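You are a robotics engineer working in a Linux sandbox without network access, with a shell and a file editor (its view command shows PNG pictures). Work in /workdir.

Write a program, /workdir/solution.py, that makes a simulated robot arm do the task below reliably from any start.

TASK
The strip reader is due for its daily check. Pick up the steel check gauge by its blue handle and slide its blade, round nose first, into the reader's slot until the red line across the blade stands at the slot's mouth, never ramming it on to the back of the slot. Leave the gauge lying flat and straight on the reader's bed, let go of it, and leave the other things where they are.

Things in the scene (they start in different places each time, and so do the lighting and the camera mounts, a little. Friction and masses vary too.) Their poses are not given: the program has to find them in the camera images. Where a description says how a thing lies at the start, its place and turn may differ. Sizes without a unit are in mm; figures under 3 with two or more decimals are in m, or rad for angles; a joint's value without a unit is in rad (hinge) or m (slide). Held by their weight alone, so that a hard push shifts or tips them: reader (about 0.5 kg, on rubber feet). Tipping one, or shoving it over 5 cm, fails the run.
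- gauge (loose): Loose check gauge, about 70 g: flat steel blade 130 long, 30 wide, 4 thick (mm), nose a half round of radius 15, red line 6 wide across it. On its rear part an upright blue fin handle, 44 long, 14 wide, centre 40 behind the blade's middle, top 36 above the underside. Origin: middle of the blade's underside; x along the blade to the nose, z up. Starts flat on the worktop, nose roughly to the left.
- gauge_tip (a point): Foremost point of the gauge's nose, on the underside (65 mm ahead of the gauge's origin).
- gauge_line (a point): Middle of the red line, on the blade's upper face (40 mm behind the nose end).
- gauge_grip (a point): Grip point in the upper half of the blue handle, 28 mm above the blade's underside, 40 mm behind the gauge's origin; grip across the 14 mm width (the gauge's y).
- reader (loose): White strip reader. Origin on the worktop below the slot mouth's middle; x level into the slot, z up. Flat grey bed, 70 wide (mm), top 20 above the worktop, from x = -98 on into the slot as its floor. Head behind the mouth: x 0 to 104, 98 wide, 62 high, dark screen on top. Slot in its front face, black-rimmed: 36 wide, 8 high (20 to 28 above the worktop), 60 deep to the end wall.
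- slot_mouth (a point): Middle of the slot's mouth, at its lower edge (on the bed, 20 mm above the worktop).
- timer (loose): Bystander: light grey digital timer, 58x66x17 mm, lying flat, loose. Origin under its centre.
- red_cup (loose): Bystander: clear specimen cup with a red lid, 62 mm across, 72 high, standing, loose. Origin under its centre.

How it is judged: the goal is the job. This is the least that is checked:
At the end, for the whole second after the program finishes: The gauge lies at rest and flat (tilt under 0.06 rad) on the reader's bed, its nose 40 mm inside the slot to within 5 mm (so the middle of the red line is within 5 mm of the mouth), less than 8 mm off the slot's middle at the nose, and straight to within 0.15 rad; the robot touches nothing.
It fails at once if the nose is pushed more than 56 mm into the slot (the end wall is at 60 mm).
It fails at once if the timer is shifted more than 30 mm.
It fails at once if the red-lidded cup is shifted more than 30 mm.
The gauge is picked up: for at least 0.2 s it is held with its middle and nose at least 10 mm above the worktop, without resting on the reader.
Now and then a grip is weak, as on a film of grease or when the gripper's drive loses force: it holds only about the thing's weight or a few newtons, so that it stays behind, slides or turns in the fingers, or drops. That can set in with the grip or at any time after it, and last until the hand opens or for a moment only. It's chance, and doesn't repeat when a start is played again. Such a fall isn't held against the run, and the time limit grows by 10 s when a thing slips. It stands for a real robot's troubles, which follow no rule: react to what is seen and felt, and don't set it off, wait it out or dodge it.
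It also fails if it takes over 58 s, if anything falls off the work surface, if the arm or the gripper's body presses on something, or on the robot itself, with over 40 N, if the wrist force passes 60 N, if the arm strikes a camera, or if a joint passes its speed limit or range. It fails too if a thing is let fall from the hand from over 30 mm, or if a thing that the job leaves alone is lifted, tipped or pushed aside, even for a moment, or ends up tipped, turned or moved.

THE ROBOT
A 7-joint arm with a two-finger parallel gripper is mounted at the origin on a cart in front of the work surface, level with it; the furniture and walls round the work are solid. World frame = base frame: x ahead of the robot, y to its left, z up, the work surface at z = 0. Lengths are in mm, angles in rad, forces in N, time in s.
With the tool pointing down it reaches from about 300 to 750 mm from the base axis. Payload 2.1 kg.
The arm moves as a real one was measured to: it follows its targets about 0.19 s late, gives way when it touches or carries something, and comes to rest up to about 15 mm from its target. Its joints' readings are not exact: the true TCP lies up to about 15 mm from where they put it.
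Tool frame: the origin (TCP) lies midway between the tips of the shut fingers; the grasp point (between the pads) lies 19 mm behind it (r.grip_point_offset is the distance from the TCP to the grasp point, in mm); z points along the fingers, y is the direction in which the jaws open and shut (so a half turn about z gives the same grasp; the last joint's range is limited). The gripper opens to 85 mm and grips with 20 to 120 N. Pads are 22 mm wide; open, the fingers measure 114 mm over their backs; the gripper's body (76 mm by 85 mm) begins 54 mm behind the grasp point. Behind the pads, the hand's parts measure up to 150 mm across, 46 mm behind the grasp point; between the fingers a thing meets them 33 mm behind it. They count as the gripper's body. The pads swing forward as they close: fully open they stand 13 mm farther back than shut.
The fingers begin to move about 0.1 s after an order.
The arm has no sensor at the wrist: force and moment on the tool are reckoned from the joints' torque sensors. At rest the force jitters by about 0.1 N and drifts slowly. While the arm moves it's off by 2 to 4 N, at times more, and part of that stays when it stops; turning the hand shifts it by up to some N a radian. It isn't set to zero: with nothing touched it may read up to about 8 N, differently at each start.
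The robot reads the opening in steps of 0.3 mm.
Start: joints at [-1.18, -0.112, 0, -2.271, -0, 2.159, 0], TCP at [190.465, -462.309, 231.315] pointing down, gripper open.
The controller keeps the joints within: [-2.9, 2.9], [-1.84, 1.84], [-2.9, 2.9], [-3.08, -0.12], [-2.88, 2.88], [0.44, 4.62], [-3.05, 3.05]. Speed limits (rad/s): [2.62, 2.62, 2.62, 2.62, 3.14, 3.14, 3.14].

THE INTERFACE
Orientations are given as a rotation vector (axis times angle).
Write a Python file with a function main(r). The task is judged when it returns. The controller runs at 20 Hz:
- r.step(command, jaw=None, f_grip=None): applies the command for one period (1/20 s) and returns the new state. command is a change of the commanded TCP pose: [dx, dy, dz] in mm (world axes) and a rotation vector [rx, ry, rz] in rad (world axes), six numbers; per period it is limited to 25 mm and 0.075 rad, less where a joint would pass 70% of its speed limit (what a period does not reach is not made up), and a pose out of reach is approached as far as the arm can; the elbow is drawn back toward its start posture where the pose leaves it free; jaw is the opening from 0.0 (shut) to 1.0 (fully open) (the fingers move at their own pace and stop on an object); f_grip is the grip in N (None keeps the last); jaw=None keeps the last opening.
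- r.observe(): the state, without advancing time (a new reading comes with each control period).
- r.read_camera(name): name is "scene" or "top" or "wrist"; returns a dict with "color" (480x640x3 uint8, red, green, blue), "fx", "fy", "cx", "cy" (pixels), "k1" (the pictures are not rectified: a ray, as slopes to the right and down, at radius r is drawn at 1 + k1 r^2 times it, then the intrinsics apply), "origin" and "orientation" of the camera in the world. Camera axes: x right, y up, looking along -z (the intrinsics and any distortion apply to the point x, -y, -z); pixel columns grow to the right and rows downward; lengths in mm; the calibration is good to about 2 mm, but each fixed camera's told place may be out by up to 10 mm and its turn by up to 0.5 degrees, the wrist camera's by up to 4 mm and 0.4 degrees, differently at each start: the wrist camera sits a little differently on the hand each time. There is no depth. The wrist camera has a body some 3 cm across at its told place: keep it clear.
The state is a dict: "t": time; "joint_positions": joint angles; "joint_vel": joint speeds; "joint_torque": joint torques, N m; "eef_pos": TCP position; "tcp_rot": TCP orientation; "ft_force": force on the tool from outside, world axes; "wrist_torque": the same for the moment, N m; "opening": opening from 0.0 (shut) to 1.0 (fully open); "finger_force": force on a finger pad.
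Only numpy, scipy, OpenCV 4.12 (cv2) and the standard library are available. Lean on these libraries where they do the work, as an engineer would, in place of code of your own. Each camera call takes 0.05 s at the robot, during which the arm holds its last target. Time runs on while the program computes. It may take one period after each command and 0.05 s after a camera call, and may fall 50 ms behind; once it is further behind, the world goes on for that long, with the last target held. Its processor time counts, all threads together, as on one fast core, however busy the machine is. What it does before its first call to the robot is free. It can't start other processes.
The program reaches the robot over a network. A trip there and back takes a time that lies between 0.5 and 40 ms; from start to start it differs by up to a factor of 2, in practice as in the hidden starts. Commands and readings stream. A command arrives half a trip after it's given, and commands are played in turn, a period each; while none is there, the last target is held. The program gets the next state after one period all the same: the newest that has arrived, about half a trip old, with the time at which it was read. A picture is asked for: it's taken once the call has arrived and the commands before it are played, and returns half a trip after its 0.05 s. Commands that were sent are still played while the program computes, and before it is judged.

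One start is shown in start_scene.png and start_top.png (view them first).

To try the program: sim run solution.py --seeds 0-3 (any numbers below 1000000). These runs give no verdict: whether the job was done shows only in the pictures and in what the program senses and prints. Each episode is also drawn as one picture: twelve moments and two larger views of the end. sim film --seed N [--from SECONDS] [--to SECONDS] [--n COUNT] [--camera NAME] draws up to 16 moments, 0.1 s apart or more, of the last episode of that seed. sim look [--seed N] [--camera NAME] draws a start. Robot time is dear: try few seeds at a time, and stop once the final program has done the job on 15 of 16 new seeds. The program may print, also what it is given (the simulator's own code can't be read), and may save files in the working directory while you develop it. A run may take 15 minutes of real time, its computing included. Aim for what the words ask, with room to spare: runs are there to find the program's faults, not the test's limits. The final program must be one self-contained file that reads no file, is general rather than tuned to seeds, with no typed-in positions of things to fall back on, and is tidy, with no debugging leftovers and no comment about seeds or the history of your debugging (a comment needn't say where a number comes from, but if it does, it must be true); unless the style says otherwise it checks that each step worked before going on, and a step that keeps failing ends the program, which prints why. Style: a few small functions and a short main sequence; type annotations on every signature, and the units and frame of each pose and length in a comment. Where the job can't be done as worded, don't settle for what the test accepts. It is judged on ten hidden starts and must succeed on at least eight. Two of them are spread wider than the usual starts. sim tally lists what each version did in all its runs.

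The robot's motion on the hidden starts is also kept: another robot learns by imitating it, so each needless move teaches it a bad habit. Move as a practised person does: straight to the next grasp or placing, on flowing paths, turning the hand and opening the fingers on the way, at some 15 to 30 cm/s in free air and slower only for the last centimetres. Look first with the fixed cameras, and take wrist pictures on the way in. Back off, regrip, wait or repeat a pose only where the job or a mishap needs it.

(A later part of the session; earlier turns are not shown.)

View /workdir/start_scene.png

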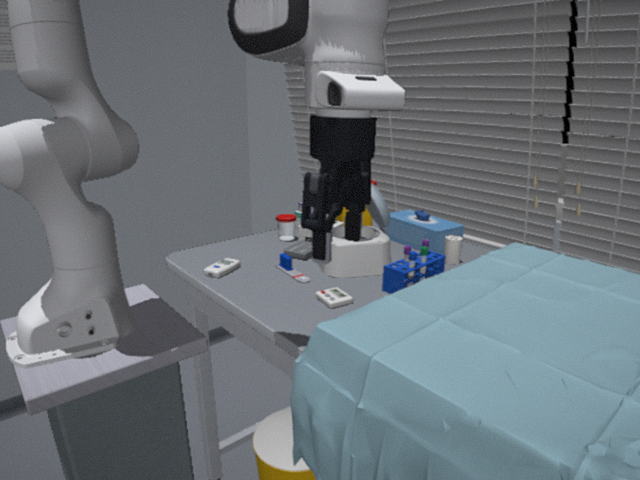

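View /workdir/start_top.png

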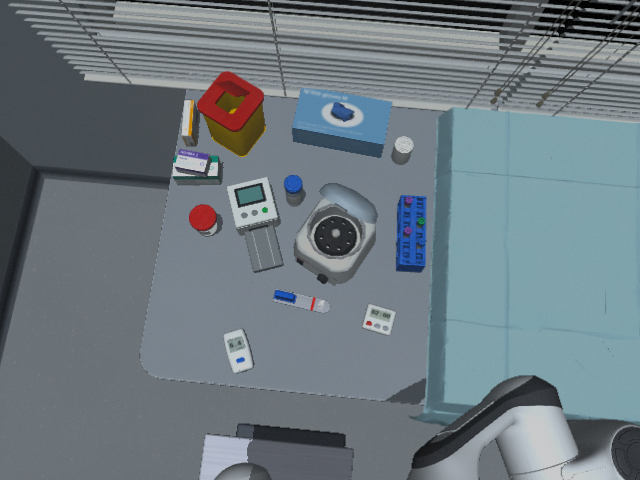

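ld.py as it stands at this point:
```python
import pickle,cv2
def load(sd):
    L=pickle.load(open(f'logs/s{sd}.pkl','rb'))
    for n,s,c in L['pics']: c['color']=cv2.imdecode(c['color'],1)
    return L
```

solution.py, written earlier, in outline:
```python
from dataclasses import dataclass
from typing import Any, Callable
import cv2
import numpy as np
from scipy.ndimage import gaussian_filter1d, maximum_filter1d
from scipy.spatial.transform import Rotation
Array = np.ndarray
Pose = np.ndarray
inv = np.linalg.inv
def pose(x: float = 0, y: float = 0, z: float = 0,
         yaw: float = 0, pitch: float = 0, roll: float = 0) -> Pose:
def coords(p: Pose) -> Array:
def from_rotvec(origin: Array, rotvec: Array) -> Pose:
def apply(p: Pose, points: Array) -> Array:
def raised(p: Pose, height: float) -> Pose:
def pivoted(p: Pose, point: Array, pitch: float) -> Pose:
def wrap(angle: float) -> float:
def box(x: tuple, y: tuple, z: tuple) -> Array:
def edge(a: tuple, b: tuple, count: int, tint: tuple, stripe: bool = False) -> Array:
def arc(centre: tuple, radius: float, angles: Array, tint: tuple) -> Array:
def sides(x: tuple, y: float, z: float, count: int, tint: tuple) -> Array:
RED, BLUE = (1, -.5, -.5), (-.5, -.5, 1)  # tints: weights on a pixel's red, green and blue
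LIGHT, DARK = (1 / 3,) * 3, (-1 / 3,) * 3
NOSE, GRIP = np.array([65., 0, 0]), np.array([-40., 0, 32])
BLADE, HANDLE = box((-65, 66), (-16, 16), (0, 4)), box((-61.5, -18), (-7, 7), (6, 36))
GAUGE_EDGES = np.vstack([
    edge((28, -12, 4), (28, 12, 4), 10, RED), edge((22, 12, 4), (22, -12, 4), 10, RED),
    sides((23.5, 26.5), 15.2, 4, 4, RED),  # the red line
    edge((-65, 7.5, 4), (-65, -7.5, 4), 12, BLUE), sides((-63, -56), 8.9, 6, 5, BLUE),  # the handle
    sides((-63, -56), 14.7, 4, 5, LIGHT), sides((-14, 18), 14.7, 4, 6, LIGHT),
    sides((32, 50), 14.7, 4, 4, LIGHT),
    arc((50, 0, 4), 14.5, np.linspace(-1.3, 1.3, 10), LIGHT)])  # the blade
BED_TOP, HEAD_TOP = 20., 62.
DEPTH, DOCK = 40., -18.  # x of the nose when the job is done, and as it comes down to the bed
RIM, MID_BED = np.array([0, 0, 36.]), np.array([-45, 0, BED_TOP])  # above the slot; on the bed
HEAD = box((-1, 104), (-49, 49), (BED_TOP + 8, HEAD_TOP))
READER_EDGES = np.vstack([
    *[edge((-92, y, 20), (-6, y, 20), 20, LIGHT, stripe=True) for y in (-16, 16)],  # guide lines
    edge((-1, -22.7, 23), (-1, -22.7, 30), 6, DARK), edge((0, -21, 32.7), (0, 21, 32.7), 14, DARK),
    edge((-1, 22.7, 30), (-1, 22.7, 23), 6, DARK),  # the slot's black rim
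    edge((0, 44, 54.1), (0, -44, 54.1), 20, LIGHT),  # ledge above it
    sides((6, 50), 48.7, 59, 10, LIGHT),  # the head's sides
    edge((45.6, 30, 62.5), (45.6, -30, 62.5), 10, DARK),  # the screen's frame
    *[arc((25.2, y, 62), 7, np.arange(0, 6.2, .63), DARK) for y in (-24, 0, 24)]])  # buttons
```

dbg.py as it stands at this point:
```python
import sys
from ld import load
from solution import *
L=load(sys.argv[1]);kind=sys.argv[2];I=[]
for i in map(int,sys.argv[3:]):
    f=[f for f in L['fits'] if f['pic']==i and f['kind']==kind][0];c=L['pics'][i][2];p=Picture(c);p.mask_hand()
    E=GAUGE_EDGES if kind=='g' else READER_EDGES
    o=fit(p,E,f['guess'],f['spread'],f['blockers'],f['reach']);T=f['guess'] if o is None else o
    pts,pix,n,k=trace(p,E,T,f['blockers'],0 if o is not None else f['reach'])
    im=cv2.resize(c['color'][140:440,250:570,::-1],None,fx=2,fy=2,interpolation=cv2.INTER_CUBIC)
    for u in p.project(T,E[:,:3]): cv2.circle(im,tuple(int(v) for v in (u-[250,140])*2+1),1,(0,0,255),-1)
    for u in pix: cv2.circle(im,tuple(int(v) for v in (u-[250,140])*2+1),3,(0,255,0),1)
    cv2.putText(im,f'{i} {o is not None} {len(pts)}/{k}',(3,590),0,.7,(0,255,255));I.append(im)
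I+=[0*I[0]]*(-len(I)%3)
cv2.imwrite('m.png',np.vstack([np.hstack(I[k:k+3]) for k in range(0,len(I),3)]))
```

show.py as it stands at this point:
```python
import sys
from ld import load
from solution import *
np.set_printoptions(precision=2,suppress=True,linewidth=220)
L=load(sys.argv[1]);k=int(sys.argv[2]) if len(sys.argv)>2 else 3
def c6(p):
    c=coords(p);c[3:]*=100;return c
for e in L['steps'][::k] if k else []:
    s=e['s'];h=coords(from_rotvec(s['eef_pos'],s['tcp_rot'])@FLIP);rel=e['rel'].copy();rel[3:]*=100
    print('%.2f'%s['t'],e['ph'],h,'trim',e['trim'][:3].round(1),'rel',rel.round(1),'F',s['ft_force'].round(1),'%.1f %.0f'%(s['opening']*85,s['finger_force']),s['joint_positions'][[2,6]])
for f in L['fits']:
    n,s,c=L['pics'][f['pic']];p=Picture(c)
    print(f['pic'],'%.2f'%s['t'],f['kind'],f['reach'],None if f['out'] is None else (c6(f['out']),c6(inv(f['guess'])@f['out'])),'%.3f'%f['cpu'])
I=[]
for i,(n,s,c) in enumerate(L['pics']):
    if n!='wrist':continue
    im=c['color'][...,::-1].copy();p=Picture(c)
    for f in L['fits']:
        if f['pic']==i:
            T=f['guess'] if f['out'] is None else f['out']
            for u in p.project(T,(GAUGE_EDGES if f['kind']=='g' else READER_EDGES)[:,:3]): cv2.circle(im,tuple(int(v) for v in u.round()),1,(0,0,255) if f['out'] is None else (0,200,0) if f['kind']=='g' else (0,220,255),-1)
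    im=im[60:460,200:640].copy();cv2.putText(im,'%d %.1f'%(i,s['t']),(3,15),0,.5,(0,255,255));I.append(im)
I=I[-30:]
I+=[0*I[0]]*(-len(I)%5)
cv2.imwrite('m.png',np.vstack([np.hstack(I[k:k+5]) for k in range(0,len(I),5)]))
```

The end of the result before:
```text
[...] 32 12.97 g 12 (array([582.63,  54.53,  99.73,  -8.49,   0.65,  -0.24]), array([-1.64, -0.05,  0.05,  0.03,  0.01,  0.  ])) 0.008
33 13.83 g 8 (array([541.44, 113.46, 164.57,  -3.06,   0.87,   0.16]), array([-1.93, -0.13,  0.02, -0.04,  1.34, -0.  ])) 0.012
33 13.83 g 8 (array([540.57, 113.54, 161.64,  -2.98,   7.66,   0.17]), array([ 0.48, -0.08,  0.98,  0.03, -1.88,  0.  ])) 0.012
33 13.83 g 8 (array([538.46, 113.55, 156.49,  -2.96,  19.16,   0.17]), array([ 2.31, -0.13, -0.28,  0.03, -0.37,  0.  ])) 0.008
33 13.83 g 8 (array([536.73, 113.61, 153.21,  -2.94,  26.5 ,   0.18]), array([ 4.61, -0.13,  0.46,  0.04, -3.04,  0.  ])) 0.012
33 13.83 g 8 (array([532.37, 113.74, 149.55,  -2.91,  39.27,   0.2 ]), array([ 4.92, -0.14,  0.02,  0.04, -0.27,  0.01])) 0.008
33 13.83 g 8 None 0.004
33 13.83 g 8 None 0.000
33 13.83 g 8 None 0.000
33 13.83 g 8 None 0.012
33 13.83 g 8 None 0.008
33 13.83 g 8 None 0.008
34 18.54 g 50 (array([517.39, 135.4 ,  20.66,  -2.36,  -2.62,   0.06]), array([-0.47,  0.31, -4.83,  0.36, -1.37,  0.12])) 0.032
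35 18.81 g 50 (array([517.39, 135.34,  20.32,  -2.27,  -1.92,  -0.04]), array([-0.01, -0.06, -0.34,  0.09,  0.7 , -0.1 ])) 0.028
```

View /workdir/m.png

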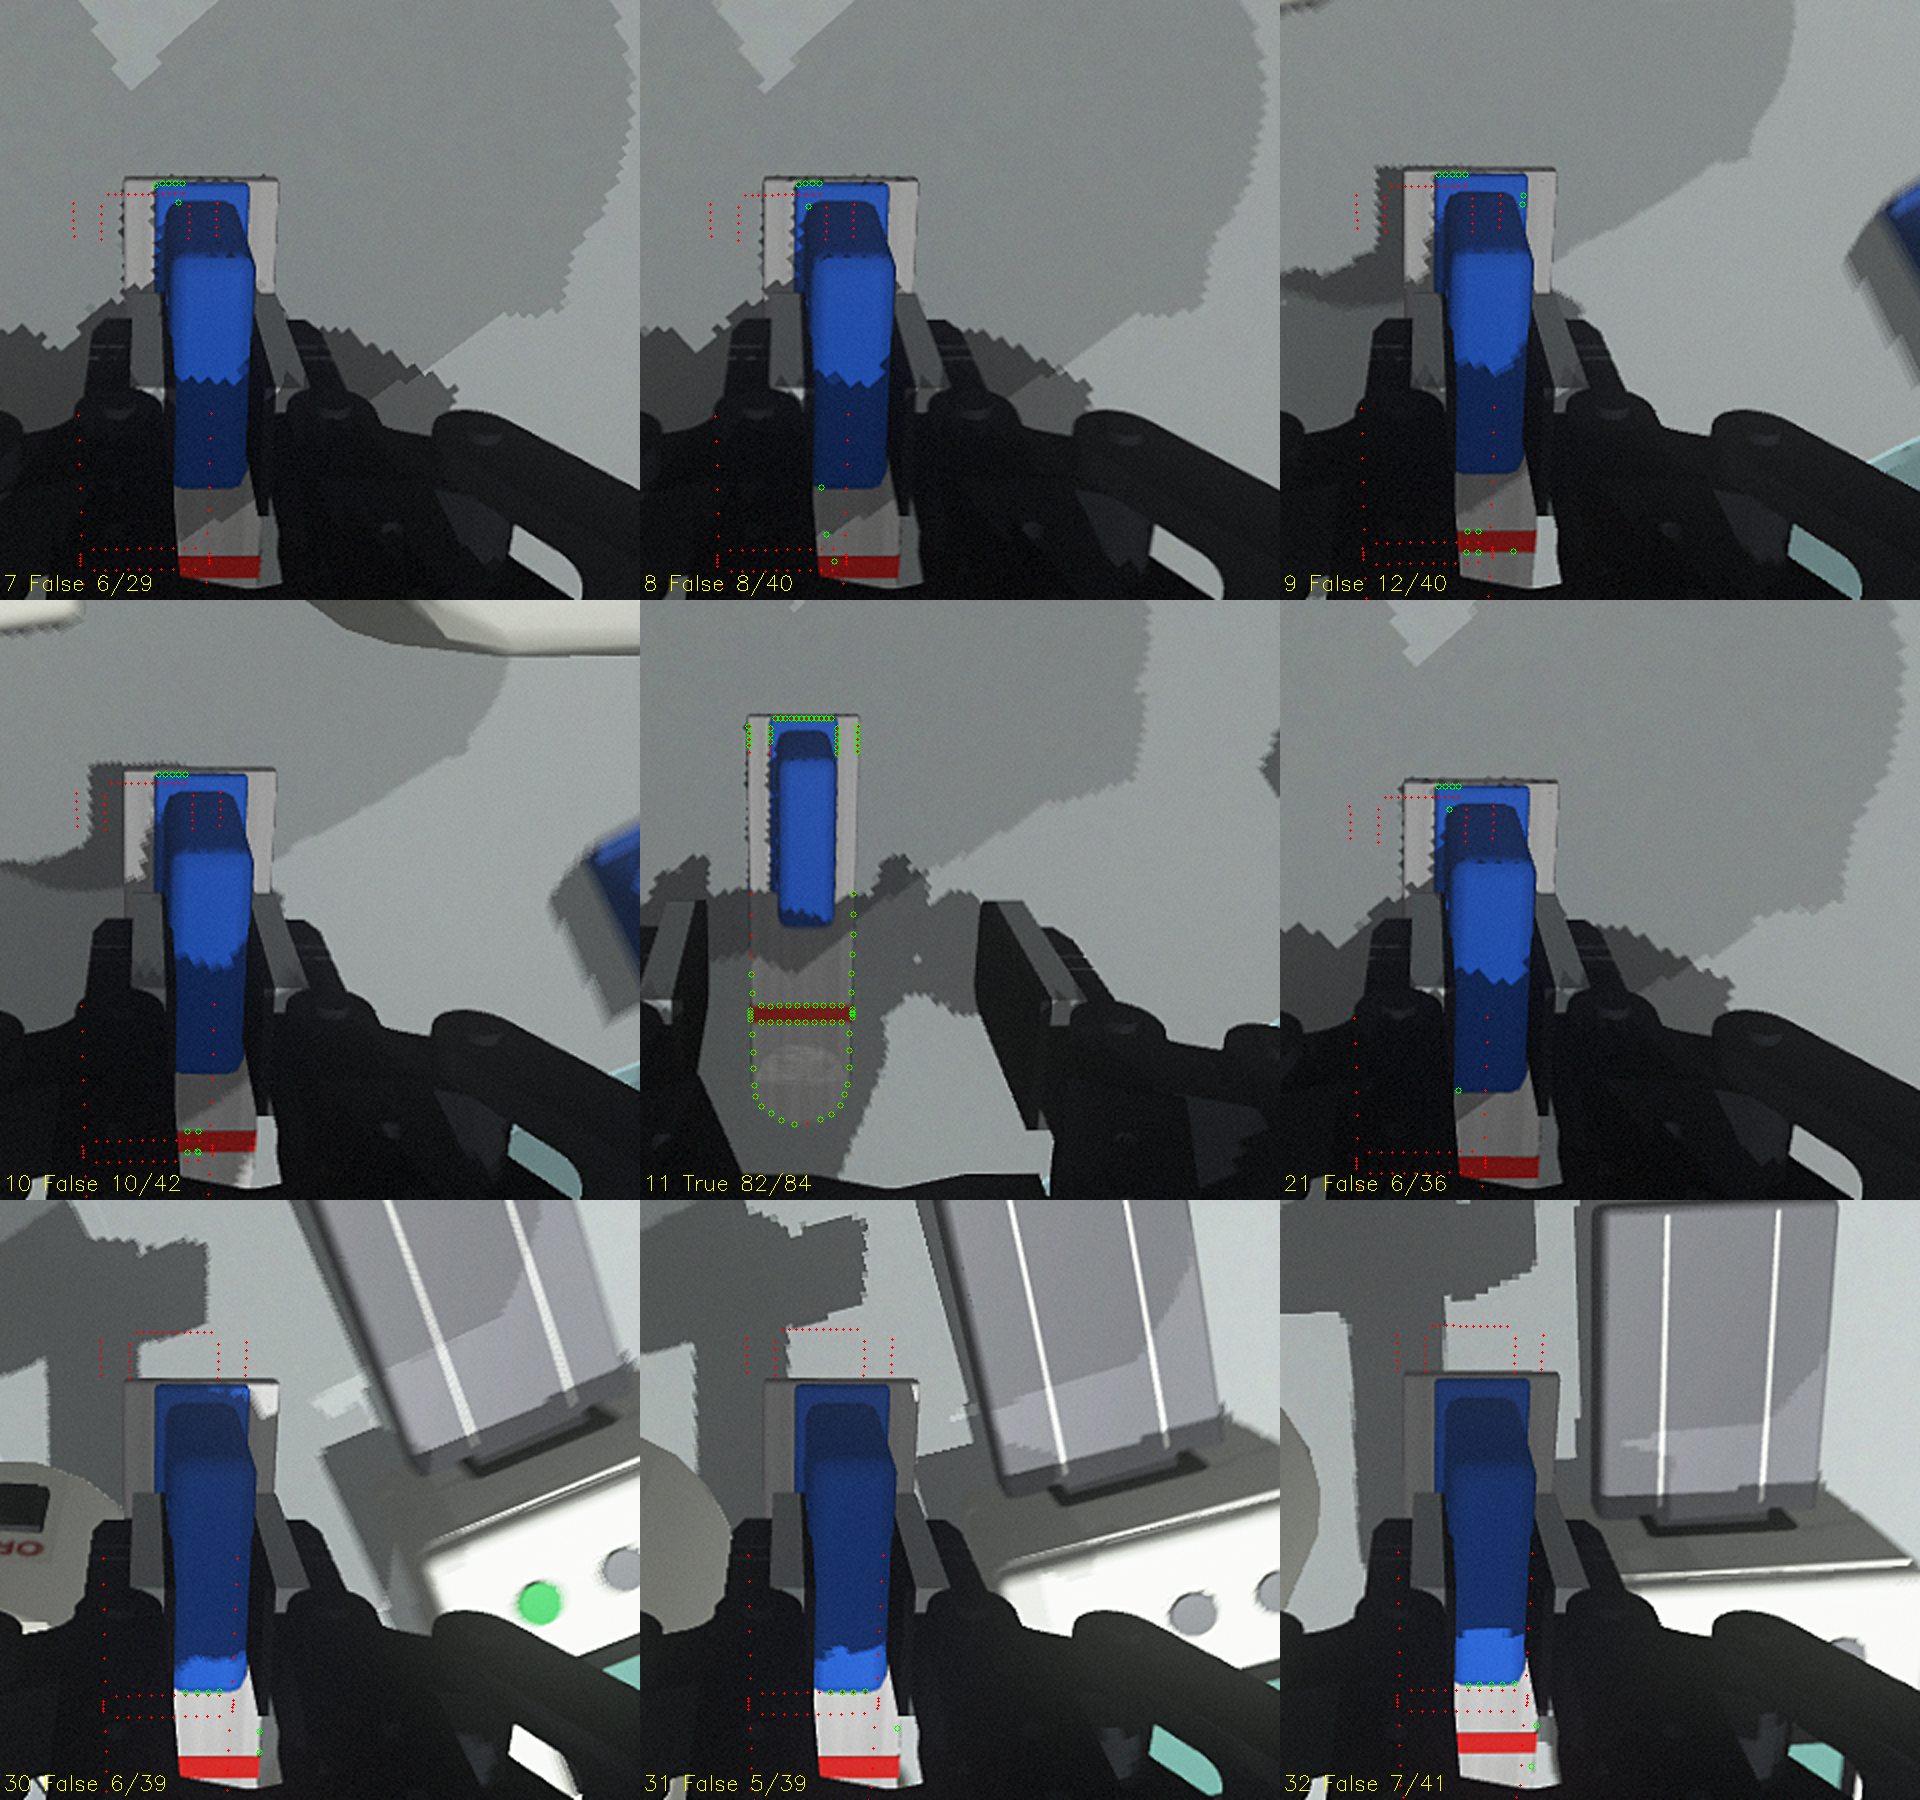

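```bash
cd /workdir; cat >> ld.py <<'E'
def pic(L,i):
    from solution import Picture,sag,from_rotvec
    mount=Picture(L['pics'][0][2]).view@from_rotvec(L['pics'][0][1]['eef_pos'],L['pics'][0][1]['tcp_rot'])
    n,s,c=L['pics'][i];p=Picture(c)
    if n=='wrist': p=Picture(c,sag(p.camera@mount));p.hand=p.camera@mount;p.mask_hand()
    return p
E
sed -i 's/from ld import load/from ld import load,pic/; s/p=Picture(c);p.mask_hand()/p=pic(L,i)/' dbg.py show.py; sed -i 's/\.copy();p=Picture(c)/.copy();p=pic(L,i)/' show.py
cat > b.py <<'E'
from ld import *
from solution import *
np.set_printoptions(precision=1,suppress=True,linewidth=200)
G=dict(front=edge((-18.9,-4,35.1),(-18.9,4,35.1),8,BLUE),rear=GAUGE_EDGES[28:40],red=GAUGE_EDGES[:20],fs=GAUGE_EDGES[40:50],bs=GAUGE_EDGES[50:60])
for sd in range(101,106):
    L=load(sd);F=[f for f in L['fits'] if f['out'] is not None];Rs=[f for f in F if f['kind']=='r']
    for f in Rs[:-1]: print(sd,f['pic'],'reader vs final',coords(inv(Rs[-1]['out'])@f['out'])*[1,1,1,100,100,100],'hand',coords(inv(f['out'])@pic(L,f['pic']).hand@FLIP)[:4]*[1,1,1,100])
    print('   final',coords(Rs[-1]['out'])*[1,1,1,100,100,100])
    for f in [f for f in F if f['kind']=='g'][:7]+[f for f in F if f['kind']=='g'][-1:]:
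        p=pic(L,f['pic']);o=''
        for k,E in G.items():
            pts,pix,n,_=trace(p,E,f['out'],[],4)
            if len(pts): o+=' %s %.1f'%(k,np.median(((p.project(f['out'],pts)-pix)*n).sum(1)))
        print('   g',f['pic'],p.camera[2,3].round(),coords(f['out'])*[1,1,1,100,100,100],o)
E
python3 b.py; python3 show.py 101 2 | grep trim | cut -c1-170
```

```text
101 13 reader vs final [-1.7 -0.4 -1.1  0.   0.1 -0.1] hand [ -80.9 -137.6  116.2  -71.2]
101 14 reader vs final [-1.6 -0.6 -0.8  0.1  0.1 -0.1] hand [ -72.  -117.5  116.3  -57.5]
101 15 reader vs final [-1.5 -0.9 -0.3  0.1  0.1 -0.1] hand [-60.7 -96.9 116.7 -42.5]
101 16 reader vs final [-1.6 -1.1  0.4  0.1  0.  -0.1] hand [-52.8 -83.7 114.6 -27.8]
101 17 reader vs final [-1.5 -0.8  0.6  0.  -0.  -0.1] hand [-46.6 -74.5 113.2  -6.2]
   final [499.2 217.7   2.1  24.9  -0.5  -0.5]
   g 2 299.0 [ 428.3 -110.5    2.1 -153.5   -0.2   -0.1]  front -0.4 rear -0.0 red 0.0 fs -0.1 bs 0.2
   g 3 257.0 [ 428.3 -111.1    1.7 -153.5   -0.3   -0.1]  front 0.5 rear -0.0 red 0.1 fs -0.0 bs 0.3
   g 4 219.0 [ 428.2 -111.2    1.5 -153.5   -0.4   -0.2]  front 1.0 rear -0.0 red 0.2 fs 0.0 bs 0.3
   g 5 195.0 [ 428.  -111.     1.3 -153.5   -0.6   -0.2]  front 0.9 rear -0.1 red -0.0 fs 0.1 bs 0.3
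   g 6 168.0 [ 428.  -110.9    1.2 -153.5   -0.6   -0.2]  front 0.8 rear -0.0 red -0.0 fs -0.1 bs 0.1
   g 7 158.0 [ 429.4 -110.8    1.3 -153.3   -0.7   -0.3]  front 0.7 rear -0.1 red 0.3 fs -0.1 bs 0.1
   g 8 159.0 [ 431.2 -110.6    3.  -153.9   -0.7    0.2]  front 0.8 rear -0.0 red 0.2 fs -0.2 bs 0.2
   g 26 243.0 [474.4 211.8  21.3  24.3  -0.6  -0.4]  front 0.7 rear 0.0 red 0.8 fs -0.1 bs 0.2
102 16 reader vs final [-1.4 -1.   1.2 -0.1  0.  -0. ] hand [-46.7 -78.  114.4   2.3]
102 17 reader vs final [-1.4 -0.7  1.  -0.1 -0.  -0. ] hand [-46.6 -74.6 114.6   0.7]
   final [485.7 238.1  -2.7   9.9  -0.6  -0.4]
   g 2 299.0 [450.3 -48.   -4.3 107.1  -0.1  -0.1]  front 0.2 rear -0.1 red 0.0 fs -0.2 bs 0.1
   g 3 255.0 [450.4 -48.9  -4.3 107.   -0.1  -0.1]  front 0.0 rear -0.2 red 0.1 fs -0.1 bs 0.1
   g 4 216.0 [450.3 -49.   -3.9 107.   -0.1  -0.1]  front -0.0 rear -0.0 red 0.1 fs -0.1 bs -0.1
   g 5 174.0 [450.2 -49.   -3.6 107.   -0.   -0.1]  front 0.1 rear 0.0 red 0.0 fs -0.1 bs -0.2
   g 6 155.0 [450.1 -49.1  -2.9 106.8  -0.   -0.1]  front 1.0 rear -0.0 fs -0.1 bs -0.1
   g 7 154.0 [452.8 -50.3  -2.8 107.5   0.    0.2]  front 0.6 rear 0.1 fs -0.2 bs -0.2
   g 8 156.0 [453.9 -50.5  -1.4 107.5   0.1  -0.2]  front 0.7 rear 0.1 fs -0.2 bs -0.2
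   g 26 239.0 [460.2 237.   16.9  10.2  -0.7  -0. ]  front 0.2 rear 0.1 red 1.0 fs -0.1 bs -0.3
103 13 reader vs final [-0.4 -0.7 -0.2 -0.   0.1  0. ] hand [ -97.1 -125.8  119.6  -37.3]
103 14 reader vs final [-1.  -1.1  0.5  0.1 -0.   0. ] hand [-72.4 -99.7 115.9 -22.4]
103 15 reader vs final [-1.1 -0.9  0.6 -0.  -0.  -0. ] hand [-50.7 -80.4 115.4  -5.5]
103 16 reader vs final [-1.1 -0.8  0.7 -0.1 -0.  -0. ] hand [-73.7 -38.8 106.2   0.2]
   final [552.6  97.3   0.4  37.6  -0.7  -0.6]
   g 3 261.0 [ 457.5 -247.1   -1.   -78.1   -0.4    0. ]  front 1.0 rear 0.1 red 0.0 fs -0.1 bs 0.2
   g 4 247.0 [ 456.7 -246.8   -0.6  -78.2   -0.4    0. ]  front 0.7 rear -0.0 red -0.0 fs 0.0 bs -0.0
   g 5 216.0 [ 456.7 -246.2   -0.6  -78.1   -0.4    0. ]  front 0.7 rear -0.0 red -0.0 fs 0.0 bs 0.0
   g 6 180.0 [ 456.4 -245.8   -0.5  -78.1   -0.5    0. ]  front 0.7 rear -0.1 red -0.0 fs -0.1 bs 0.4
   g 7 159.0 [ 456.3 -245.6   -0.6  -78.2   -0.6    0. ]  front 0.5 rear -0.0 red 0.0 fs -0.1 bs 0.3
   g 8 157.0 [ 458.3 -245.2   -0.5  -78.6   -0.6   -0. ]  front 0.1 rear -0.1 red 0.8 fs -0.1 bs 0.2
   g 9 158.0 [ 459.3 -246.     1.   -78.5   -1.1   -0.2]  front 0.1 rear -0.1 red 0.7 fs -0.2 bs 0.2
   g 25 243.0 [529.9  86.5  19.6  37.   -0.5  -0.7]  front 0.5 rear 0.0 red 1.2 fs 0.0 bs 0.0
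104 18 reader vs final [-1.  -0.5  0.5  0.2 -0.  -0.1] hand [-57.9 -85.2 117.9  11.6]
104 19 reader vs final [-1.  -0.6  0.5  0.2 -0.  -0.1] hand [-54.9 -74.8 115.5   2.1]
104 20 reader vs final [-1.  -0.7  0.4  0.1 -0.  -0.1] hand [-80.1 -33.8 111.1   1.1]
   final [495.5 213.6   1.9   1.1  -0.1  -0.3]
   g 2 273.0 [ 429.9 -235.     0.4  236.4    0.1    0.2]  front -0.3 rear -0.0 red -0.0 fs -0.0 bs 0.2
   g 3 254.0 [ 429.  -234.8    0.1  236.4    0.1    0.2]  front -0.1 rear -0.0 red 0.0 fs -0.2 bs 0.2
   g 4 215.0 [ 428.2 -234.8   -0.1  236.4    0.     0.2]  front -0.1 rear -0.0 red -0.0 fs -0.0 bs 0.4
   g 5 193.0 [ 427.8 -234.4   -0.4  236.3   -0.1    0.2]  front -0.2 rear -0.1 red -0.1 fs -0.1 bs 0.4
   g 6 167.0 [ 427.7 -234.2   -0.3  236.2   -0.1    0.2]  front -0.2 rear -0.0 red -0.1 fs -0.1 bs 0.3
   g 7 158.0 [ 427.5 -234.1   -0.4  236.4   -0.1    0.3]  front -0.4 rear -0.0 red -0.1 fs -0.2 bs 0.2
   g 8 158.0 [ 428.7 -233.8   -0.3  237.    -0.2    0.3]  front -0.7 rear -0.0 red 0.0 fs -0.2 bs 0.1
   g 28 244.0 [469.3 214.4  21.5   1.3  -0.1   0.1]  front 0.3 rear -0.0 red 0.3 fs -0.1 bs -1.6
105 13 reader vs final [ 0.3  1.1 -1.5  0.3  0.1  0. ] hand [ -89.6 -128.4  117.   -57.2]
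105 14 reader vs final [-0.1  0.7 -1.3  0.2  0.1  0. ] hand [ -71.2 -110.1  118.2  -43. ]
105 15 reader vs final [-1.1 -0.1 -0.3  0.3  0.   0. ] hand [-55.7 -90.5 115.2 -28.1]
105 16 reader vs final [-1.8 -0.6  0.   0.1 -0.  -0. ] hand [-46.2 -80.  112.3  -6.2]
   final [583.7 178.1   1.1  20.8  -0.4  -0.7]
   g 2 303.0 [ 432.1 -150.8    0.8 -149.5    0.    -0.1]  front 0.8 rear -0.0 red 0.2 fs -0.2 bs 0.1
   g 3 259.0 [ 431.9 -152.6    0.1 -149.3   -0.    -0.1]  front 0.7 rear -0.1 red 0.1 fs 0.0 bs 0.3
   g 4 220.0 [ 431.8 -152.7   -0.2 -149.3   -0.2   -0.2]  front 0.9 rear -0.1 red 0.0 fs 0.0 bs 0.3
   g 5 184.0 [ 431.5 -152.6   -0.2 -149.4   -0.3   -0.2]  front 1.0 rear -0.0 red -0.0 fs 0.0 bs 0.3
   g 6 162.0 [ 431.5 -152.6   -0.2 -149.4   -0.4   -0.2]  front 0.7 rear -0.1 red 0.1 fs -0.1 bs 0.4
   g 7 157.0 [ 436.3 -153.1   -0.2 -149.6   -0.4   -0.3]  front 0.1 rear 0.0 red 0.5 fs -0.2 bs 0.3
   g 8 158.0 [ 437.8 -153.3    1.2 -150.1   -0.6    0.1]  front 0.0 rear 0.0 red 0.5 fs -0.2 bs 0.4
   g 25 239.0 [558.5 170.9  20.5  20.4  -0.6  -1.3]  front 0.4 rear 0.0 red 0.3 fs -0.1 bs -0.0
0.17 ('pick', 552) [ 190.83 -462.71  232.19   -1.18   -0.     -0.  ] trim [0. 0. 0.] rel [-155.1 -366.2  -20.  -177.3    0.     0. ] F [ 2.4 -3.5 -0.5] 85.0 0 [0. 0.]
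0.28 ('pick', 552) [ 191.23 -462.38  232.04   -1.18   -0.     -0.  ] trim [ 0.  0. -0.] rel [-155.1 -366.2  -20.  -177.3    0.     0. ] F [ 1.6 -3.9 -0.2] 80.4 0 [0. 0.]
0.38 ('pick', 552) [ 195.69 -458.04  229.55   -1.19    0.      0.  ] trim [ 0.3  0.3 -0.3] rel [-155.1 -366.2  -20.  -177.3    0.     0. ] F [-0.5 -3.7  0.9] 67.0 0 [0.01
0.47 ('pick', 552) [ 208.53 -447.11  224.34   -1.21    0.01    0.01] trim [ 0.4  0.7 -0.4] rel [-155.1 -366.2  -20.  -177.3    0.     0. ] F [-1.2 -4.2  0.2] 52.7 0 [0.03
0.57 ('pick', 552) [ 226.61 -428.7   219.19   -1.23    0.01    0.01] trim [-0.3  1.1 -0.1] rel [-155.1 -366.2  -20.  -177.3    0.     0. ] F [-0.4 -4.6 -0.4] 37.2 0 [0.05
0.68 ('pick', 552) [ 244.33 -404.85  216.92   -1.24    0.02    0.01] trim [-2.   1.4  0.8] rel [-155.1 -366.2  -20.  -177.3    0.     0. ] F [ 1.7 -4.3 -1.9] 34.1 0 [0.08
0.78 ('pick', 552) [ 259.29 -379.42  217.94   -1.26    0.01    0.01] trim [-4.1  1.5  1.6] rel [-155.1 -366.2  -20.  -177.3    0.     0. ] F [ 1.4 -3.8 -1. ] 34.1 0 [0.11
0.88 ('pick', 552) [ 272.2  -354.17  220.25   -1.29    0.01    0.01] trim [-6.   1.5  1.9] rel [-155.1 -366.2  -20.  -177.3    0.     0. ] F [ 1.3 -4.9 -1.7] 34.1 0 [0.14
0.97 ('pick', 552) [ 284.66 -328.88  221.84   -1.31    0.      0.01] trim [-7.3  1.5  1.8] rel [-155.1 -366.2  -20.  -177.3    0.     0. ] F [ 1.9 -3.4 -1.4] 34.1 0 [0.17
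1.07 ('pick', 552) [ 297.51 -303.63  222.15   -1.33   -0.      0.01] trim [-8.1  1.2  1.3] rel [-155.1 -366.2  -20.  -177.3    0.     0. ] F [ 1.2 -3.5 -0.8] 34.1 0 [0.2 
1.18 ('pick', 552) [ 310.72 -279.    221.79   -1.35   -0.01    0.01] trim [-8.6  0.5  0.9] rel [-155.1 -366.2  -20.  -177.3    0.     0. ] F [ 0.2 -3.4 -0.5] 34.1 0 [0.23
1.27 ('pick', 552) [ 324.08 -255.18  221.38   -1.37   -0.01    0.01] trim [-8.9 -0.4  0.6] rel [-155.1 -366.2  -20.  -177.3    0.     0. ] F [ 2.  -3.5 -1.7] 34.1 0 [0.26
1.38 ('pick', 552) [ 337.99 -232.1   220.27   -1.39   -0.01    0.02] trim [-8.9 -1.3  0.3] rel [-155.1 -366.2  -20.  -177.3    0.     0. ] F [ 1.7 -3.1 -0.6] 34.1 0 [0.3 
1.48 ('pick', 552) [ 352.59 -209.24  215.29   -1.41   -0.02    0.02] trim [-8.9 -2.  -0.1] rel [-155.1 -366.2  -20.  -177.3    0.     0. ] F [ 2.6 -2.4 -0.7] 34.1 0 [0.33
1.57 ('pick', 552) [ 365.91 -185.67  204.98   -1.44   -0.02    0.03] trim [-8.7 -2.4 -0.5] rel [-155.1 -366.2  -20.  -177.3    0.     0. ] F [ 2.3 -2.9 -0.9] 34.1 0 [0.37
1.68 ('pick', 552) [ 378.36 -161.86  190.47   -1.46   -0.03    0.03] trim [-8.2 -2.8 -0.9] rel [-155.1 -366.2  -20.  -177.3    0.     0. ] F [ 1.5 -2.6 -0.7] 34.1 0 [0.41
1.77 ('pick', 552) [ 391.61 -138.76  173.93   -1.48   -0.03    0.03] trim [-7.1 -3.2 -1.3] rel [-155.1 -366.2  -20.  -177.3    0.     0. ] F [ 1.9 -2.8 -0.2] 34.1 0 [0.45
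1.94 ('pick', 554) [ 411.49 -103.79  144.66   -1.51   -0.01    0.03] trim [-5.8 -3.5 -2. ] rel [-155.3 -366.2  -19.8 -177.5   -0.2   -0.1] F [ 4.4 -2.3 -0.9] 34.1 0 [0.5 
2.04 ('pick', 554) [417.59 -91.63 129.58  -1.52  -0.01   0.03] trim [-4.3 -4.6 -1.9] rel [-155.3 -366.2  -19.8 -177.5   -0.2   -0.1] F [ 3.3 -1.9 -0.2] 34.1 0 [0.51 1.19]
2.20 ('pick', 554) [426.02 -85.   106.04  -1.53  -0.02   0.03] trim [-2.1 -4.5 -2. ] rel [-155.2 -366.2  -19.8 -177.5   -0.3   -0.1] F [ 3.1 -2.9  1.2] 34.1 0 [0.52 1.29]
2.30 ('pick', 554) [429.42 -80.06  91.17  -1.54  -0.01   0.02] trim [-0.1 -3.1 -2. ] rel [-155.2 -366.2  -19.8 -177.5   -0.3   -0.1] F [ 3.  -2.2  0.9] 34.1 0 [0.52 1.33]
2.47 ('pick', 554) [432.84 -74.58  71.22  -1.54   0.     0.02] trim [ 1.6 -2.  -2.1] rel [-155.2 -366.2  -19.7 -177.5   -0.4   -0.2] F [ 2.3 -3.  -0.1] 34.1 0 [0.5  1.38]
2.57 ('pick', 554) [434.55 -74.65  63.4   -1.54   0.     0.02] trim [ 2.6 -1.8 -1.8] rel [-155.2 -366.2  -19.7 -177.5   -0.4   -0.2] F [ 2.6 -3.4  1.2] 34.1 0 [0.48 1.4 ]
2.73 ('pick', 554) [436.48 -77.06  46.8   -1.54  -0.01   0.02] trim [ 3.2 -1.5 -2.1] rel [-155.3 -366.2  -19.6 -177.5   -0.6   -0.2] F [ 2.5 -3.8  1. ] 34.1 0 [0.44 1.46]
2.83 ('pick', 554) [435.48 -75.24  36.12  -1.54  -0.     0.02] trim [ 3.6 -0.7 -1.9] rel [-155.3 -366.2  -19.6 -177.5   -0.6   -0.2] F [ 2.3 -3.7  0.9] 34.1 0 [0.42 1.48]
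2.99 ('pick', 554) [436.76 -73.25  26.    -1.54   0.     0.01] trim [ 4.3 -0.4 -1.8] rel [-155.2 -366.2  -19.6 -177.5   -0.6   -0.2] F [ 1.5 -3.3  1.1] 34.1 0 [0.39 1.49]
3.09 ('pick', 554) [438.47 -73.11  23.49  -1.54  -0.     0.01] trim [ 4.6 -0.4 -1.8] rel [-155.2 -366.2  -19.6 -177.5   -0.6   -0.2] F [ 1.6 -2.9  0.4] 34.1 0 [0.37 1.5 ]
3.19 ('pick', 557) [439.14 -73.17  22.21  -1.54  -0.     0.01] trim [ 4.6 -0.3 -2. ] rel [-155.2 -366.2  -19.6 -177.5   -0.6   -0.2] F [ 1.9 -3.5  0.4] 34.1 0 [0.35 1.51]
3.29 ('pick', 557) [439.13 -73.04  21.53  -1.54  -0.     0.01] trim [ 4.4 -0.3 -2.2] rel [-155.2 -366.2  -19.6 -177.5   -0.6   -0.2] F [ 2.1 -3.3  0.4] 21.9 0 [0.34 1.51]
3.39 ('pick', 557) [440.01 -73.09  21.85  -1.53  -0.01   0.02] trim [ 4.3 -0.2 -2.2] rel [-155.2 -366.2  -19.6 -177.5   -0.6   -0.2] F [ 2.8 -3.   0.8] 12.8 59 [0.33 1.51
3.56 ('carry', 585) [440.54 -73.11  21.62  -1.53  -0.01   0.02] trim [ 3.9 -0.1 -2.3] rel [-153.4 -366.7  -19.5 -177.2   -0.9   -0.3] F [ 1.6 -3.2  5.1] 12.8 59 [0.31 1.5
3.66 ('carry', 585) [441.02 -72.91  22.05  -1.54  -0.01   0.02] trim [ 3.3 -0.1 -2.2] rel [-152.8 -366.8  -19.3 -177.1   -1.    -0.2] F [ 2.5 -2.8 -0.3] 12.8 59 [0.31 1.5
3.83 ('carry', 585) [443.71 -73.68  32.05  -1.55  -0.     0.02] trim [ 2.6 -0.1 -1.4] rel [-152.5 -366.6  -18.2 -177.9   -0.7    0.1] F [ 3.2 -3.1 -1.4] 12.8 59 [0.31 1.4
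3.92 ('carry', 586) [444.56 -75.29  46.14  -1.55  -0.     0.02] trim [1.2 0.3 0.2] rel [-150.6 -368.9   -3.4 -178.6   -0.3    0.6] F [ 2.6 -3.3 -3. ] 12.8 59 [0.31 1.45]
4.03 ('carry', 586) [444.5  -75.2   67.64  -1.53  -0.01   0.01] trim [-0.3  1.   2.1] rel [-150.5 -370.    14.3 -178.1   -0.4   -0.4] F [ 2.2 -2.8 -3.2] 12.8 59 [0.32 1.4
4.12 ('carry', 586) [447.87 -69.43  92.2   -1.49  -0.01   0.01] trim [-1.7  1.9  3.7] rel [-145.  -369.    38.8 -175.2   -0.9   -1.1] F [ 2.8 -3.3 -0.2] 12.8 58 [0.32 1.3
4.22 ('carry', 586) [450.67 -56.07 111.16  -1.4   -0.02   0.02] trim [-3.6  2.4  4.2] rel [-131.8 -362.    62.2 -168.6   -1.5   -0.4] F [ 2.3 -5.  -0.8] 12.8 58 [0.32 1.2
4.39 ('carry', 586) [450.33 -30.17 123.91  -1.25  -0.02   0.01] trim [-5.2  1.5  3.9] rel [-107.5 -337.7   82.  -152.3   -2.    -0.5] F [ 1.2 -2.4  0.1] 12.8 59 [0.32 1.1
4.49 ('carry', 586) [450.46 -18.68 124.38  -1.15  -0.02   0.01] trim [-5.8  0.1  3.5] rel [ -96.6 -325.1   84.4 -144.5   -1.9   -0.7] F [ 1.4 -3.6 -2.6] 12.8 59 [0.32 1.1
4.59 ('carry', 586) [450.63  -6.76 124.38  -1.03  -0.02   0.01] trim [-5.9 -0.5  3.3] rel [ -82.3 -312.2   84.  -133.4   -1.8   -1. ] F [ 1.8 -3.9 -2. ] 12.8 59 [0.32 1.0
4.75 ('carry', 587) [452.86  16.12 125.92  -0.82  -0.02   0.  ] trim [-5.4 -0.4  3. ] rel [ -65.9 -295.9   84.2 -120.4   -1.6   -1.2] F [ 0.2 -4.4 -0.1] 12.8 59 [0.32 0.8
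4.92 ('carry', 587) [457.51  38.42 126.68  -0.65  -0.02   0.  ] trim [-4.6 -0.6  2.2] rel [ -39.5 -266.    85.4 -101.2   -1.2   -1.3] F [ 0.8 -3.7 -1.8] 12.8 59 [0.32 0.7
5.08 ('carry', 587) [461.43  58.76 125.28  -0.51  -0.02   0.  ] trim [-4.1 -1.1  1.4] rel [ -16.5 -236.9   84.8  -85.3   -0.8   -0.9] F [-0.3 -5.3 -1.2] 12.8 59 [0.33 0.6
5.24 ('carry', 587) [464.88  79.44 125.    -0.37  -0.01   0.01] trim [-3.5 -1.7  1.1] rel [  -2.7 -207.3   81.5  -71.7    0.6   -0.4] F [ 0.5 -6.8 -0.6] 12.8 59 [0.34 0.5
5.41 ('carry', 587) [470.33 102.83 126.37  -0.22  -0.01   0.01] trim [-2.9 -2.1  0.8] rel [  14.8 -175.9   81.   -58.     1.1    0.2] F [ 1.  -6.7 -0.4] 12.8 59 [0.35 0.4
5.58 ('carry', 587) [475.35 121.45 125.97  -0.07  -0.01   0.  ] trim [-2.5 -3.   0.2] rel [  33.7 -141.5   81.8  -43.     0.9    0.3] F [ 0.2 -6.3 -2.2] 12.8 59 [0.35 0.3
5.73 ('carry', 587) [478.17 129.31 124.11   0.07  -0.01  -0.  ] trim [-2.1 -3.6 -0.1] rel [  47.3 -113.4   79.8  -28.2    0.9    0.2] F [-1.  -7.2 -1.2] 12.8 59 [0.35 0.2
5.83 ('carry', 588) [479.8  131.91 123.89   0.14  -0.01  -0.  ] trim [-1.6 -3.2 -0.1] rel [ 54.4 -94.1  78.2 -14.3   1.    0.2] F [-1.2 -7.6 -1. ] 12.8 59 [0.35 0.15]
5.93 ('carry', 588) [480.26 135.79 124.09   0.18  -0.01  -0.  ] trim [-1.2 -2.7  0.1] rel [ 57.2 -85.6  78.4  -8.2   0.9   0.3] F [-0.3 -8.3 -0.3] 12.8 59 [0.35 0.12]
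6.10 ('carry', 588) [473.85 150.37 122.76   0.23  -0.01  -0.  ] trim [-1.2 -2.9  0.3] rel [ 56.5 -68.7  77.5  -3.3   1.1   0.3] F [-0.  -7.7 -0.8] 12.8 59 [0.35 0.11]
6.20 ('carry', 588) [462.33 160.35 119.49   0.25   0.    -0.  ] trim [-1.9 -4.1  0.8] rel [ 52.2 -55.   75.   -0.9   1.7   0.2] F [ 1.3 -7.  -1.2] 12.8 59 [0.35 0.11]
6.30 ('carry', 589) [441.98 170.46 116.46   0.26   0.02  -0.  ] trim [-2.8 -5.3  2. ] rel [ 38.2 -39.3  70.2   1.1   3.1   0.3] F [ 1.2 -8.4 -3. ] 12.8 59 [0.35 0.11]
6.47 ('carry', 589) [410.48 183.34 118.71   0.27   0.02  -0.01] trim [-2.9 -6.1  3.6] rel [  8.1 -15.9  69.4   1.8   4.3  -0.1] F [ 0.2 -7.4 -1.1] 12.8 59 [0.36 0.14]
6.57 ('carry', 589) [402.02 186.05 118.85   0.26   0.    -0.02] trim [-3.  -6.4  4.2] rel [-2.9 -8.8 73.   1.8  3.4 -0.9] F [ 0.3 -7.3  1.2] 12.8 59 [0.36 0.16]
6.72 ('carry', 589) [391.75 186.57 102.11   0.25  -0.02  -0.01] trim [-4.1 -6.   3.8] rel [-8.  -6.3 71.2  1.4  1.4 -1.2] F [ 0.2 -6.6  0.5] 12.8 59 [0.36 0.18]
6.83 ('carry', 589) [385.55 185.99  87.84   0.25  -0.01  -0.01] trim [-4.1 -4.8  3.4] rel [-19.6  -4.8  51.2   0.4   0.9  -0.5] F [-0.  -6.6 -0.5] 12.8 59 [0.36 0.19]
6.92 ('carry', 589) [384.92 185.97  74.38   0.25  -0.01  -0.01] trim [-3.  -3.5  2.6] rel [-23.3  -4.7  37.2   0.2   1.   -0.4] F [-0.1 -7.6 -0.6] 12.8 59 [0.35 0.21]
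7.09 ('insert', 606) [385.1  186.61  56.2    0.24  -0.01  -0.  ] trim [-1.8 -2.3  1.6] rel [-22.6  -4.5  17.2  -0.2   0.9  -0.1] F [-0.5 -6.5 -0.9] 12.8 59 [0.33 0.24]
7.19 ('insert', 606) [384.98 186.73  50.26   0.24  -0.01  -0.  ] trim [-0.5 -1.1  0.9] rel [-23.6  -4.3   8.6  -0.4   1.4   0.3] F [-1.6 -7.  -1. ] 12.8 58 [0.32 0.24]
7.36 ('insert', 606) [391.43 189.73  47.37   0.25  -0.01  -0.  ] trim [0.7 0.1 0.4] rel [-22.3  -4.    4.6  -0.2   1.5   0.1] F [-2.6 -7.  -1.5] 12.8 59 [0.3  0.26]
7.46 ('insert', 606) [395.38 191.99  46.7    0.25  -0.01  -0.  ] trim [ 1.   0.8 -0.1] rel [-14.1  -2.2   3.2  -0.2   0.9  -0. ] F [-1.9 -6.7 -2. ] 12.8 59 [0.29 0.27]
7.56 ('insert', 606) [397.47 193.    45.45   0.24  -0.01  -0.  ] trim [ 1.2  1.1 -0.7] rel [-10.7  -1.3   2.3  -0.3   0.9   0.1] F [-2.3 -6.7 -1.7] 12.8 59 [0.28 0.27]
7.72 ('insert', 607) [399.85 193.47  43.61   0.25  -0.01  -0.  ] trim [ 1.6  1.5 -1.1] rel [-9.2 -1.2  0.7 -0.2  1.   0.1] F [-2.1 -6.6 -2. ] 12.8 59 [0.26 0.27]
7.82 ('insert', 607) [402.55 194.61  43.49   0.25  -0.01  -0.  ] trim [ 2.   1.9 -1.4] rel [-6.4 -0.9 -0.7 -0.1  1.   0.1] F [-1.9 -6.6 -1.6] 12.8 59 [0.25 0.27]
7.92 ('insert', 607) [407.85 196.55  44.27   0.25  -0.02  -0.  ] trim [ 2.3  2.1 -1.7] rel [-2.  -0.3  0.  -0.1  0.7  0.1] F [-1.4 -6.6 -0.8] 12.8 59 [0.24 0.27]
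8.08 ('insert', 607) [417.5  199.52  44.52   0.24  -0.02   0.  ] trim [ 1.9  1.9 -2.1] rel [ 8.7  0.2  1.6 -0.2 -0.2  0.4] F [-1.6 -7.7 -0.8] 12.8 59 [0.23 0.27]
8.18 ('insert', 607) [422.2  200.95  43.75   0.24  -0.03   0.  ] trim [ 1.4  1.7 -2.5] rel [13.7  0.4  1.1 -0.3 -0.5  0.5] F [-1.7 -7.7 -0.8] 12.8 59 [0.22 0.27]
8.35 ('insert', 607) [431.3  203.66  42.96   0.24  -0.03   0.  ] trim [ 1.1  1.4 -2.6] rel [18.9  0.6  0.5 -0.4 -0.7  0.6] F [-1.5 -7.3  0.4] 12.8 59 [0.21 0.27]
8.45 ('insert', 607) [436.08 205.03  43.19   0.24  -0.03   0.  ] trim [ 0.6  1.  -2.6] rel [28.3  0.8  0.1 -0.6 -0.8  0.6] F [-0.1 -6.9 -1.3] 12.8 59 [0.2  0.27]
8.55 ('insert', 607) [440.03 205.95  43.08   0.24  -0.03   0.  ] trim [ 0.3  0.6 -2.7] rel [32.8  0.7 -0.3 -0.7 -0.5  0.5] F [ 0.  -7.2  0.6] 12.8 59 [0.19 0.27]
8.72 ('insert', 607) [444.47 206.96  43.07   0.24  -0.02   0.  ] trim [-0.   0.2 -2.7] rel [38.2  0.3 -0.9 -0.9 -0.2  0.4] F [-0.7 -7.5  0.3] 12.8 59 [0.18 0.27]
8.82 ('release', 617) [445.52 207.27  43.06   0.24  -0.02  -0.  ] trim [-0.2 -0.2 -2.7] rel [39.8  0.3 -1.  -0.9 -0.   0.3] F [-1.  -7.3  0.4] 12.8 59 [0.18 0.27]
8.92 ('release', 617) [445.87 207.26  43.     0.24  -0.02  -0.  ] trim [-0.4 -0.5 -2.7] rel [39.8  0.3 -1.  -0.9 -0.   0.3] F [-0.8 -7.  -0.2] 17.4 0 [0.17 0.27]
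9.02 ('release', 618) [445.96 207.05  42.7    0.24  -0.02  -0.  ] trim [-0.5 -0.8 -2.6] rel [39.8  0.3 -1.  -0.9 -0.   0.3] F [-0.5 -7.  -0.1] 32.0 0 [0.17 0.27]
9.12 ('release', 618) [445.98 206.83  42.54   0.24  -0.02  -0.  ] trim [-0.6 -0.9 -2.5] rel [39.8  0.3 -1.  -0.9 -0.   0.3] F [-0.4 -6.9  0. ] 46.9 0 [0.16 0.27]
9.22 ('release', 618) [446.5  207.02  43.11   0.24  -0.02  -0.  ] trim [-0.9 -1.  -2.1] rel [39.8  0.3 -1.  -0.9 -0.   0.3] F [-1.  -6.5 -0.8] 49.9 0 [0.16 0.27]
9.32 ('release', 618) [447.11 206.74  47.53   0.24  -0.02  -0.01] trim [-1.3 -1.1 -1.1] rel [39.8  0.3 -1.  -0.9 -0.   0.3] F [-0.9 -6.4 -3.5] 49.9 0 [0.16 0.27]
9.42 ('release', 618) [448.38 206.63  59.49   0.24  -0.01  -0.01] trim [-2.1 -1.1  0.6] rel [39.8  0.3 -1.  -0.9 -0.   0.3] F [ 0.1 -5.6 -1.9] 49.9 0 [0.16 0.26]
9.52 ('release', 618) [450.13 206.98  77.51   0.24  -0.02  -0.01] trim [-3.2 -1.1  2.2] rel [39.8  0.3 -1.  -0.9 -0.   0.3] F [-0.5 -7.  -2.2] 49.9 0 [0.16 0.25]
9.62 ('release', 618) [450.69 207.31  95.42   0.24  -0.02  -0.01] trim [-4.8 -1.2  3.1] rel [39.8  0.3 -1.  -0.9 -0.   0.3] F [-0.6 -7.6 -0.6] 49.9 0 [0.15 0.24]
9.72 ('release', 618) [450.18 207.86 108.03   0.24  -0.03  -0.01] trim [-6.4 -1.4  3.2] rel [39.8  0.3 -1.  -0.9 -0.   0.3] F [ 0.4 -6.9 -0.1] 49.9 0 [0.15 0.23]
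```

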